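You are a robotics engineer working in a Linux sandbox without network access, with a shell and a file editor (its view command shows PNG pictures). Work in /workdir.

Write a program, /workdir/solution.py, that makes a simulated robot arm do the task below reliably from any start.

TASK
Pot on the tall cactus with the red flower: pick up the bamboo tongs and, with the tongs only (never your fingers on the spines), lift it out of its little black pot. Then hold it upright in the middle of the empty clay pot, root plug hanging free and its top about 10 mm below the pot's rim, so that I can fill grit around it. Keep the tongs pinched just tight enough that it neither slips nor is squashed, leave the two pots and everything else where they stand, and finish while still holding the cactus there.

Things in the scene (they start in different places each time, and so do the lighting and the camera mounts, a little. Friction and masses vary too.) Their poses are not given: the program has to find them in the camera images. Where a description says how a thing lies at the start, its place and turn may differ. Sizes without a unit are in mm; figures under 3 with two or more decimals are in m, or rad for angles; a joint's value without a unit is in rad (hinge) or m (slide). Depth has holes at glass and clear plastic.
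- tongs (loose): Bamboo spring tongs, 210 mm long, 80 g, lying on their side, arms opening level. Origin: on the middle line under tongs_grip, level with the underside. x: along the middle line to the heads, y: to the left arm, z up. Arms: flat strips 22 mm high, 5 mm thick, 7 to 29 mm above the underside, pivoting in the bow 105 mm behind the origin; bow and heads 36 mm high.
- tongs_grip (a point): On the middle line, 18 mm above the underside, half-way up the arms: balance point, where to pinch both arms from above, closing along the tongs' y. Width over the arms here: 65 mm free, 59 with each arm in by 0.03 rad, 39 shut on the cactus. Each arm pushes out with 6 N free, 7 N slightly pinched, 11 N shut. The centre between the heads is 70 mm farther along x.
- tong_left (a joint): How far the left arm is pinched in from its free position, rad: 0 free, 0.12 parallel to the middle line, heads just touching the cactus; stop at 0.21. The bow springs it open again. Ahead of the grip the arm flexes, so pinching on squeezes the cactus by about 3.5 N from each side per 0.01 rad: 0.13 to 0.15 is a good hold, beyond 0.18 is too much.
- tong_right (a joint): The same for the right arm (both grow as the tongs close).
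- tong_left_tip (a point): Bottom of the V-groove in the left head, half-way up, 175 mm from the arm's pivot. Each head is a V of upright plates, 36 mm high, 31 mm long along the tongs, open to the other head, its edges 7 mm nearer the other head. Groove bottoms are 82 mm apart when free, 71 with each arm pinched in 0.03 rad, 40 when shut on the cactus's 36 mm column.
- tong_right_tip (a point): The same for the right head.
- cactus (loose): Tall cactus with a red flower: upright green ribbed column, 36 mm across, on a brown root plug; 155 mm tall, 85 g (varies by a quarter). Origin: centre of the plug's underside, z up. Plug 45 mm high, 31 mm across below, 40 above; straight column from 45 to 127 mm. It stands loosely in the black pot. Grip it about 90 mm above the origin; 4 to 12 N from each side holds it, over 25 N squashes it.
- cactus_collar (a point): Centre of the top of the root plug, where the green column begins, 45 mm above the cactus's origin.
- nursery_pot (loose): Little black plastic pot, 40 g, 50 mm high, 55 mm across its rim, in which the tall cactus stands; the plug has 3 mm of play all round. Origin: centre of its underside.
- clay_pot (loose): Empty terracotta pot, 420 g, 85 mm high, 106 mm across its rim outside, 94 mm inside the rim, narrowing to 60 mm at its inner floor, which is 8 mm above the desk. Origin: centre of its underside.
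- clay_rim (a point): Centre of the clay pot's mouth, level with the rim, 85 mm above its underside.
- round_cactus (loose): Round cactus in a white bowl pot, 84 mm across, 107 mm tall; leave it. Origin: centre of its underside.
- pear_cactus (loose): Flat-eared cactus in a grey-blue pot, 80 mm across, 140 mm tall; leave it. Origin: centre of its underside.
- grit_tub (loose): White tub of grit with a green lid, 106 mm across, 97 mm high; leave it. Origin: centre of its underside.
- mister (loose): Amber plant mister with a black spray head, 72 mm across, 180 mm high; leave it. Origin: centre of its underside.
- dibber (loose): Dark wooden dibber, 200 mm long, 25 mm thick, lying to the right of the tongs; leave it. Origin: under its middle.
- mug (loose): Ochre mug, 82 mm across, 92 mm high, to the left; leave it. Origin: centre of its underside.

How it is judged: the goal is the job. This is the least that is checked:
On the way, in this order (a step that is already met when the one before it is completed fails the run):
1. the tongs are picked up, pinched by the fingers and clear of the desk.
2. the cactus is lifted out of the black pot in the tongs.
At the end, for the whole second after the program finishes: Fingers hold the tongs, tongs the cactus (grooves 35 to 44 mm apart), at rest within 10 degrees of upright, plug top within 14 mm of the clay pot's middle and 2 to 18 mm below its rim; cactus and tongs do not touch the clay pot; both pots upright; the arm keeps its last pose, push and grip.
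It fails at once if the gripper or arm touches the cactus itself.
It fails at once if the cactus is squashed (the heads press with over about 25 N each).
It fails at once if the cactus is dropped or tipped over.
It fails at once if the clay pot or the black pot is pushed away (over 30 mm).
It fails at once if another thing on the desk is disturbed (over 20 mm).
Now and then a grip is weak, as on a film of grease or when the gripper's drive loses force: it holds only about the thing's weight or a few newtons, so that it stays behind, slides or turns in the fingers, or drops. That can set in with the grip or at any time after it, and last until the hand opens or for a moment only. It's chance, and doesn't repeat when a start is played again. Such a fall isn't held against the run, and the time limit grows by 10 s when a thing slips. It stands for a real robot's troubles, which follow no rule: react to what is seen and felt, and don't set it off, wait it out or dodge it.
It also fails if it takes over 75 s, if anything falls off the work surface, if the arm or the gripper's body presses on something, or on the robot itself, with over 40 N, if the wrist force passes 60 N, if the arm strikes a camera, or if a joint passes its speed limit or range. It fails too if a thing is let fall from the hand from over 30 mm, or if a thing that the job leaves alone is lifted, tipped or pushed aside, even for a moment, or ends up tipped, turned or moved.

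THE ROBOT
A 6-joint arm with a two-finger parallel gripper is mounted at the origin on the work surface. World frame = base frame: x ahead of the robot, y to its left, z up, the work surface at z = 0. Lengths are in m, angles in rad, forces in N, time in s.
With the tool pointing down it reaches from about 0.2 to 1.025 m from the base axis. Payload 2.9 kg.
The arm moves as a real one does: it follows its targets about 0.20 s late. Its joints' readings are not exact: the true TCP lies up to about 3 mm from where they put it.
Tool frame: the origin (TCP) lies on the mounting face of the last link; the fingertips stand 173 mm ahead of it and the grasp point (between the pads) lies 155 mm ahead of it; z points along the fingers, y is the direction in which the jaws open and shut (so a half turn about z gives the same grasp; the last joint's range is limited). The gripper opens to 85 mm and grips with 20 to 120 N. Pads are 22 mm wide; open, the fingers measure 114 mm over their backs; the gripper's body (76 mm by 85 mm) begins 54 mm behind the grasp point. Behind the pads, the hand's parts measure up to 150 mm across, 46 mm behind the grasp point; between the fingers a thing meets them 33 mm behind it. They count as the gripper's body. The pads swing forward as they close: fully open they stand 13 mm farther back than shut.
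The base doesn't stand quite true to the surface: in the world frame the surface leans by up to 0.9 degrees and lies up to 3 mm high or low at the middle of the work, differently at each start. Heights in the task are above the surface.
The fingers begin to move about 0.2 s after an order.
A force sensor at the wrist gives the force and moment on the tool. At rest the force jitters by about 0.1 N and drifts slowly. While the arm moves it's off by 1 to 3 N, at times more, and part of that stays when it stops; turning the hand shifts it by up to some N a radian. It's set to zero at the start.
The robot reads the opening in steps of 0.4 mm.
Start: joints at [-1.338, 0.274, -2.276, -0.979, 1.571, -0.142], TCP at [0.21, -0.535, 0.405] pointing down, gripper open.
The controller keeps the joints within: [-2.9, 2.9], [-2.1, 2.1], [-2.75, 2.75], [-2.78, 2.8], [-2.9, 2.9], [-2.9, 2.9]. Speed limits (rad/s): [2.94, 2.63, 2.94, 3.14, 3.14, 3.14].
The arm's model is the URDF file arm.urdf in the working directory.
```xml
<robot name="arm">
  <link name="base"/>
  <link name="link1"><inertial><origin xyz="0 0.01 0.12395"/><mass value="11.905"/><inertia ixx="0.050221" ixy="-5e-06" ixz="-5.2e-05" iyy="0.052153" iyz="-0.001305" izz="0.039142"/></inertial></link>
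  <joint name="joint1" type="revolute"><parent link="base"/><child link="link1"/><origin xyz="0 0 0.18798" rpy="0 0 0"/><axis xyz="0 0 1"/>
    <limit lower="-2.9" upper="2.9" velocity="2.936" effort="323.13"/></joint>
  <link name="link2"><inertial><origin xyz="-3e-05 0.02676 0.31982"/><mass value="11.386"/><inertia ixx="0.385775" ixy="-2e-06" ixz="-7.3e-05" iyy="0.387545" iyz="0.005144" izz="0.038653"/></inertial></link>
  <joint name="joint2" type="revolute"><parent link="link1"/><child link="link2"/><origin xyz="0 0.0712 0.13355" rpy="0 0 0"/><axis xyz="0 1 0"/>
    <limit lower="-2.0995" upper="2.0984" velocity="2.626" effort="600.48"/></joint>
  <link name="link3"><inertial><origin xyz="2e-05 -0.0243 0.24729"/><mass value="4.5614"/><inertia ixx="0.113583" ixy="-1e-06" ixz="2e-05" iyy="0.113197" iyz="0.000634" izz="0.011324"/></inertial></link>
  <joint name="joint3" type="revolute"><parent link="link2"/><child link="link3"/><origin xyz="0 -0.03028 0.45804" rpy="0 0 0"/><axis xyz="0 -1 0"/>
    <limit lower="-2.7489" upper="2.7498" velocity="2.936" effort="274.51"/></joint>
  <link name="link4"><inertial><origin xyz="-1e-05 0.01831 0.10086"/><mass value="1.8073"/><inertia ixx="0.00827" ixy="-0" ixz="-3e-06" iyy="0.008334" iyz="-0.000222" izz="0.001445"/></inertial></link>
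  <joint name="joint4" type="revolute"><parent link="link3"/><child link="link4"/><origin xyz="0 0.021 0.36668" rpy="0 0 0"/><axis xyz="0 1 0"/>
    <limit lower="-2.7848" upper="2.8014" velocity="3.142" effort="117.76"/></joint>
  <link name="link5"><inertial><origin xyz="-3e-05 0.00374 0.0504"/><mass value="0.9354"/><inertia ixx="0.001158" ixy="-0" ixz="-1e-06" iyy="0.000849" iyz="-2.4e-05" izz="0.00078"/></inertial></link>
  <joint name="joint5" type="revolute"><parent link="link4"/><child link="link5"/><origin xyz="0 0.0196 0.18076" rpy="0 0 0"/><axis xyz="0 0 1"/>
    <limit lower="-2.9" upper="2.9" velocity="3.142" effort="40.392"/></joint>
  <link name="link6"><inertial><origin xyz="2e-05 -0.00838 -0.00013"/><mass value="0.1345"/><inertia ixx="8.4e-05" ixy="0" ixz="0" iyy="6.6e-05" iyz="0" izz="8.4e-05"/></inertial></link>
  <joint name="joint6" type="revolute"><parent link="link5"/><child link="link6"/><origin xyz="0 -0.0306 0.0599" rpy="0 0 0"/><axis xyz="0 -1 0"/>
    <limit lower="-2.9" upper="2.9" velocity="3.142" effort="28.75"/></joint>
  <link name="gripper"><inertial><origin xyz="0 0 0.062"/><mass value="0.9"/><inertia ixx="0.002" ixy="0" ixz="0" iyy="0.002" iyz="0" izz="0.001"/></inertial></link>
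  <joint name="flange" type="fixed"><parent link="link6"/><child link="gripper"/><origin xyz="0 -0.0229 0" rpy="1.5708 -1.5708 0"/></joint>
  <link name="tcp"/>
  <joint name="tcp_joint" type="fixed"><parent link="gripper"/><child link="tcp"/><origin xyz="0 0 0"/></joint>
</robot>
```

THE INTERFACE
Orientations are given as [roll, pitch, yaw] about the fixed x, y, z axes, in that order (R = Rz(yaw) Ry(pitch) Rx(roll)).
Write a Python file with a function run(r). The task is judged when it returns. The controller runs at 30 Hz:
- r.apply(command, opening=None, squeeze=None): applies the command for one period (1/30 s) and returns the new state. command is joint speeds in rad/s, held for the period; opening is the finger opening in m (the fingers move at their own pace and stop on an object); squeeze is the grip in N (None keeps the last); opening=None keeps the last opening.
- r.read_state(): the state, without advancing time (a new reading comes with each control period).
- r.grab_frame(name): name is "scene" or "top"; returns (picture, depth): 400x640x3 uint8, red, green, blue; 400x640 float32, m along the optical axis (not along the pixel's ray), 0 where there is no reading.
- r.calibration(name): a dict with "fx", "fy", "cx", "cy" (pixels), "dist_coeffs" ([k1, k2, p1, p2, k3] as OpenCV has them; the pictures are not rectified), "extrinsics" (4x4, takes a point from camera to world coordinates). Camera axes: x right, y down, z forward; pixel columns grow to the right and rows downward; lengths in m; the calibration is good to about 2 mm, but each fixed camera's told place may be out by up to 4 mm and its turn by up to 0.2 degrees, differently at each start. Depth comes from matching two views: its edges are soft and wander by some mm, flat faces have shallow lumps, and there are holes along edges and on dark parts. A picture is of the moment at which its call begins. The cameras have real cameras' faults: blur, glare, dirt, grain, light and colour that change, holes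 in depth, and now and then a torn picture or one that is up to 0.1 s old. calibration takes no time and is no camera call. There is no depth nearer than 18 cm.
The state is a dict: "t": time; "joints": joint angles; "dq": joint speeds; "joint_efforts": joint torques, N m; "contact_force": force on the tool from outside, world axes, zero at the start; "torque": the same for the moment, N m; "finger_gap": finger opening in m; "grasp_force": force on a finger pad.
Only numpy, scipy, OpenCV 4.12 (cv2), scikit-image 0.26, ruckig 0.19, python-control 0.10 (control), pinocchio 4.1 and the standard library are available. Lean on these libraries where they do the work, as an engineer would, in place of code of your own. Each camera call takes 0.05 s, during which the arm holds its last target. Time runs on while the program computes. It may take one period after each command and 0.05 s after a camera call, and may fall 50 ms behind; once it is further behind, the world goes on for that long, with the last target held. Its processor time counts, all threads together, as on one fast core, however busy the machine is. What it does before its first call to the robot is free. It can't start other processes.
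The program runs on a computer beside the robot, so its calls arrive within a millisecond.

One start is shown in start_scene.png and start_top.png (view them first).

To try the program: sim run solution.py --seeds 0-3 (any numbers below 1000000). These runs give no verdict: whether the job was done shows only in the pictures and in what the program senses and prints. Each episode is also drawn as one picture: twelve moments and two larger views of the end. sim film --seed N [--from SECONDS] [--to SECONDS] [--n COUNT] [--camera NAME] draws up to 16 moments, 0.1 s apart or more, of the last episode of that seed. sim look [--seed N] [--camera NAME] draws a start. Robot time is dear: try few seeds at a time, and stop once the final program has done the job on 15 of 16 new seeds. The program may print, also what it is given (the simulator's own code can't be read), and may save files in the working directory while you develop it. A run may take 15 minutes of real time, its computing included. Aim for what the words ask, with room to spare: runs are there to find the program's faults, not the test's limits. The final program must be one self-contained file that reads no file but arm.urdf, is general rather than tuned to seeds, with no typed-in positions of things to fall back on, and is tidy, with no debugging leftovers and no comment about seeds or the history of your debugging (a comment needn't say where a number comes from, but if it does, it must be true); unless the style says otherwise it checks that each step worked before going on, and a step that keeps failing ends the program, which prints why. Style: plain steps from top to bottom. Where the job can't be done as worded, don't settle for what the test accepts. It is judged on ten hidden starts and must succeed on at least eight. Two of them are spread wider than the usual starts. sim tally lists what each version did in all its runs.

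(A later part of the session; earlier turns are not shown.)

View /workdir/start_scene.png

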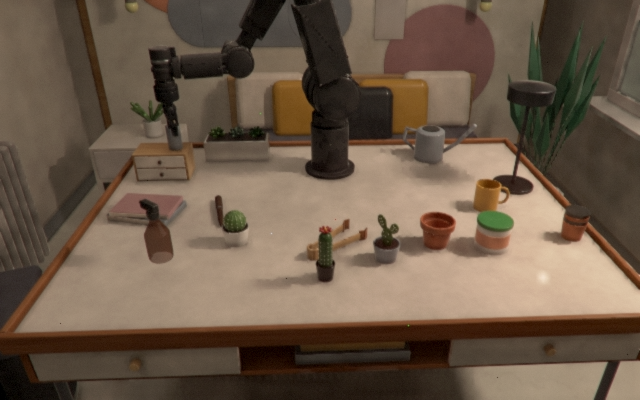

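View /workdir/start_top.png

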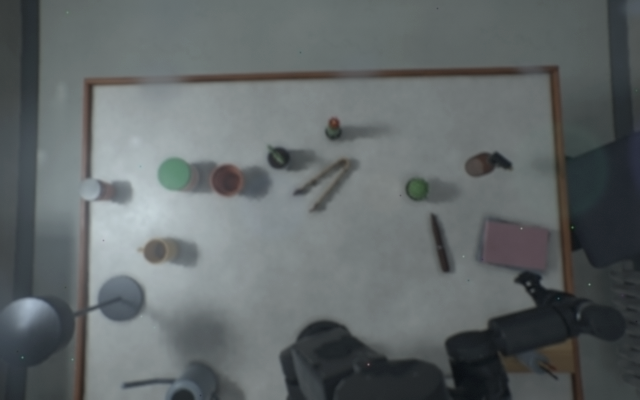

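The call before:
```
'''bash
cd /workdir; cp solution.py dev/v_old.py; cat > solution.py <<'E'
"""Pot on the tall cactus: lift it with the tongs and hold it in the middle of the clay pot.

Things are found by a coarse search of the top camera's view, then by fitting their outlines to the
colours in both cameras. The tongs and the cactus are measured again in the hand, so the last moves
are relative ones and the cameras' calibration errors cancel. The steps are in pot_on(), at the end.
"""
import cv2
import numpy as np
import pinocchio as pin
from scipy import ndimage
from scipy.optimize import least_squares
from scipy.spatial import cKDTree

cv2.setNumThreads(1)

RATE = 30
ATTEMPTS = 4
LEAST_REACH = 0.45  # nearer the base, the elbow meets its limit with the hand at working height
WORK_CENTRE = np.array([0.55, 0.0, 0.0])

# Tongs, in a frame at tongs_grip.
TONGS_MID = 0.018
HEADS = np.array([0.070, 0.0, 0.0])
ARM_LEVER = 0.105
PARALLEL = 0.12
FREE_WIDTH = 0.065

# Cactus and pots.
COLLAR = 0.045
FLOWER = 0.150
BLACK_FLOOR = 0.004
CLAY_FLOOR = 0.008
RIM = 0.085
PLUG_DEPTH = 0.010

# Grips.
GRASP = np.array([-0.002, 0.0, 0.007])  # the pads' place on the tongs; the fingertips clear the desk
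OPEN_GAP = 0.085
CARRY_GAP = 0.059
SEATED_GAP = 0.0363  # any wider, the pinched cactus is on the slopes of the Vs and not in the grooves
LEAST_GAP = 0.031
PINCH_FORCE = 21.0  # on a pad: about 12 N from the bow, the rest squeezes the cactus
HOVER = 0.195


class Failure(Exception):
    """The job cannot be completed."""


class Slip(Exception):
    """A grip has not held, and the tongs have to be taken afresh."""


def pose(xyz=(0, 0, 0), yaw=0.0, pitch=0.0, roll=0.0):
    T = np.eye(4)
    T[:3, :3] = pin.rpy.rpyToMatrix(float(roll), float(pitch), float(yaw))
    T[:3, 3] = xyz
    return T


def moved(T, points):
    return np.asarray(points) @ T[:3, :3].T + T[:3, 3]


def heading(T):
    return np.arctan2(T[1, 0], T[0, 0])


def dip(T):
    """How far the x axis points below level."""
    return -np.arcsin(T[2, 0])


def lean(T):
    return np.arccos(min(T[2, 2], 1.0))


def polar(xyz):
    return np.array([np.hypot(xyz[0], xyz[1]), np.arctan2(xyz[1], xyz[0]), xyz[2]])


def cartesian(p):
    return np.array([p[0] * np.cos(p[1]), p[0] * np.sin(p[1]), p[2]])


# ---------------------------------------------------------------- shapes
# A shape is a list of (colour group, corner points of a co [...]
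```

View /workdir/pics/f.png

```text
54077f [-78. -84.] 0.15
   [-2.9  0.6  0.3] [-0.1  0.1  0.1] 0.91 1 -70
   [-3.2  0.  -0.9] [-0.1  0.9 -0.1] 0.94 1 slide -0.0 collar [ 175.  -519.5   -8.3]
   [1.  2.1 1.2] [ 0.2  0.5 -0.2] 0.97 1 slide 0.3 collar [ 3.2 -1.6 80.6]
   [-1.   1.4  1.2] [ 0.2  0.7 -0.3] 0.97 1 slide 0.3 collar [-1.6 11.  -0.4]
55f0a3 [-84.  78.] 0.14
   [-9.8 -1.9  0.4] [-0.1  2.2  0.5] 0.89 1 -29
   [-8.9  4.5  4.3] [-0.   4.5  1. ] 0.8 1 slide 1.4 collar [-163.7 -243.7   -5.8]
   [-3.3 10.9 -1.4] [ 0.2 -0.4  0.4] 0.81 1 slide 0.5 collar [-10.9   5.2 175.9]
   [-45.6  -2.6 -12.9] [ 0.2 -1.9  0.4] 0.38 124 slide 0.0 collar [  5.1 -41.1 -11.5]
fe97d6 [78. 72.] 0.14
   [34.6 -0.8 -4.3] [0.  3.7 0. ] 0.47 124 50
   [50.1  6.1 13.8] [  0.  -33.1  -0. ] 0.34 124 slide -1.4 collar [ 18.5 583.3  52. ]
   [-0.1  0.8 -0.9] [-0.2 -0.2  0.3] 0.95 1 slide -0.0 collar [ -0.3  -2.3 117.4]
   [-0.7  3.5 -2.2] [-0.1  0.1  0.3] 0.97 1 slide -0.2 collar [ 5.7 -1.9 -0.1]
a6e580 [-78. -78.] 0.15
   [2.9 1.7 0.7] [-0.2  0.1 -0. ] 0.98 1 -45
   [3.4 2.3 1.1] [-0.3  0.9  0. ] 0.96 1 slide 0.1 collar [ -46.8 -467.6   -5.6]
   [ 7.4  0.3 -1.3] [-0.1  0.2 -0.1] 0.95 1 slide 0.0 collar [  1.2  -5.8 114.9]
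   [ 6.9 -0.8 -2.3] [-0.5  0.9  0. ] 0.95 1 slide -0.6 collar [ 3.7  3.6 -1.6]
e71225 [66. 78.] 0.16
   [-2.1  1.3 -2. ] [ 0.  -0.9  0. ] 0.8 1 75
   [-3.6  3.4 -0.9] [-0.   0.8  0.2] 0.9 1 slide 0.1 collar [ 187.5 -207.9   -8.6]
   [-1.  -0.8  0.3] [-0.1  1.2 -0.5] 0.94 1 slide 0.2 collar [-2.7 -0.5 78.8]
   [-1.8 -2.2 -1.1] [-0.2  1.5 -0.4] 0.99 1 slide 0.8 collar [-0.3 17.  -2.3]
b6dc4e [78. 78.] 0.13
   [-1.3  0.2 -1.7] [-0.2  0.4  0.1] 0.97 1 75
   [-3.7  0.4 -1.2] [-0.2  0.5 -0. ] 0.9 1 slide 0.1 collar [-232.   460.7   -6.3]
   [-3.5  1.  -1.1] [0.5 1.  0.1] 0.94 1 slide -0.3 collar [ -1.6  -1.8 101.5]
   [-3.5  0.1 -0.9] [0.5 1.  0.2] 0.94 1 slide 0.0 collar [13.4 -4.7  0.4]
```

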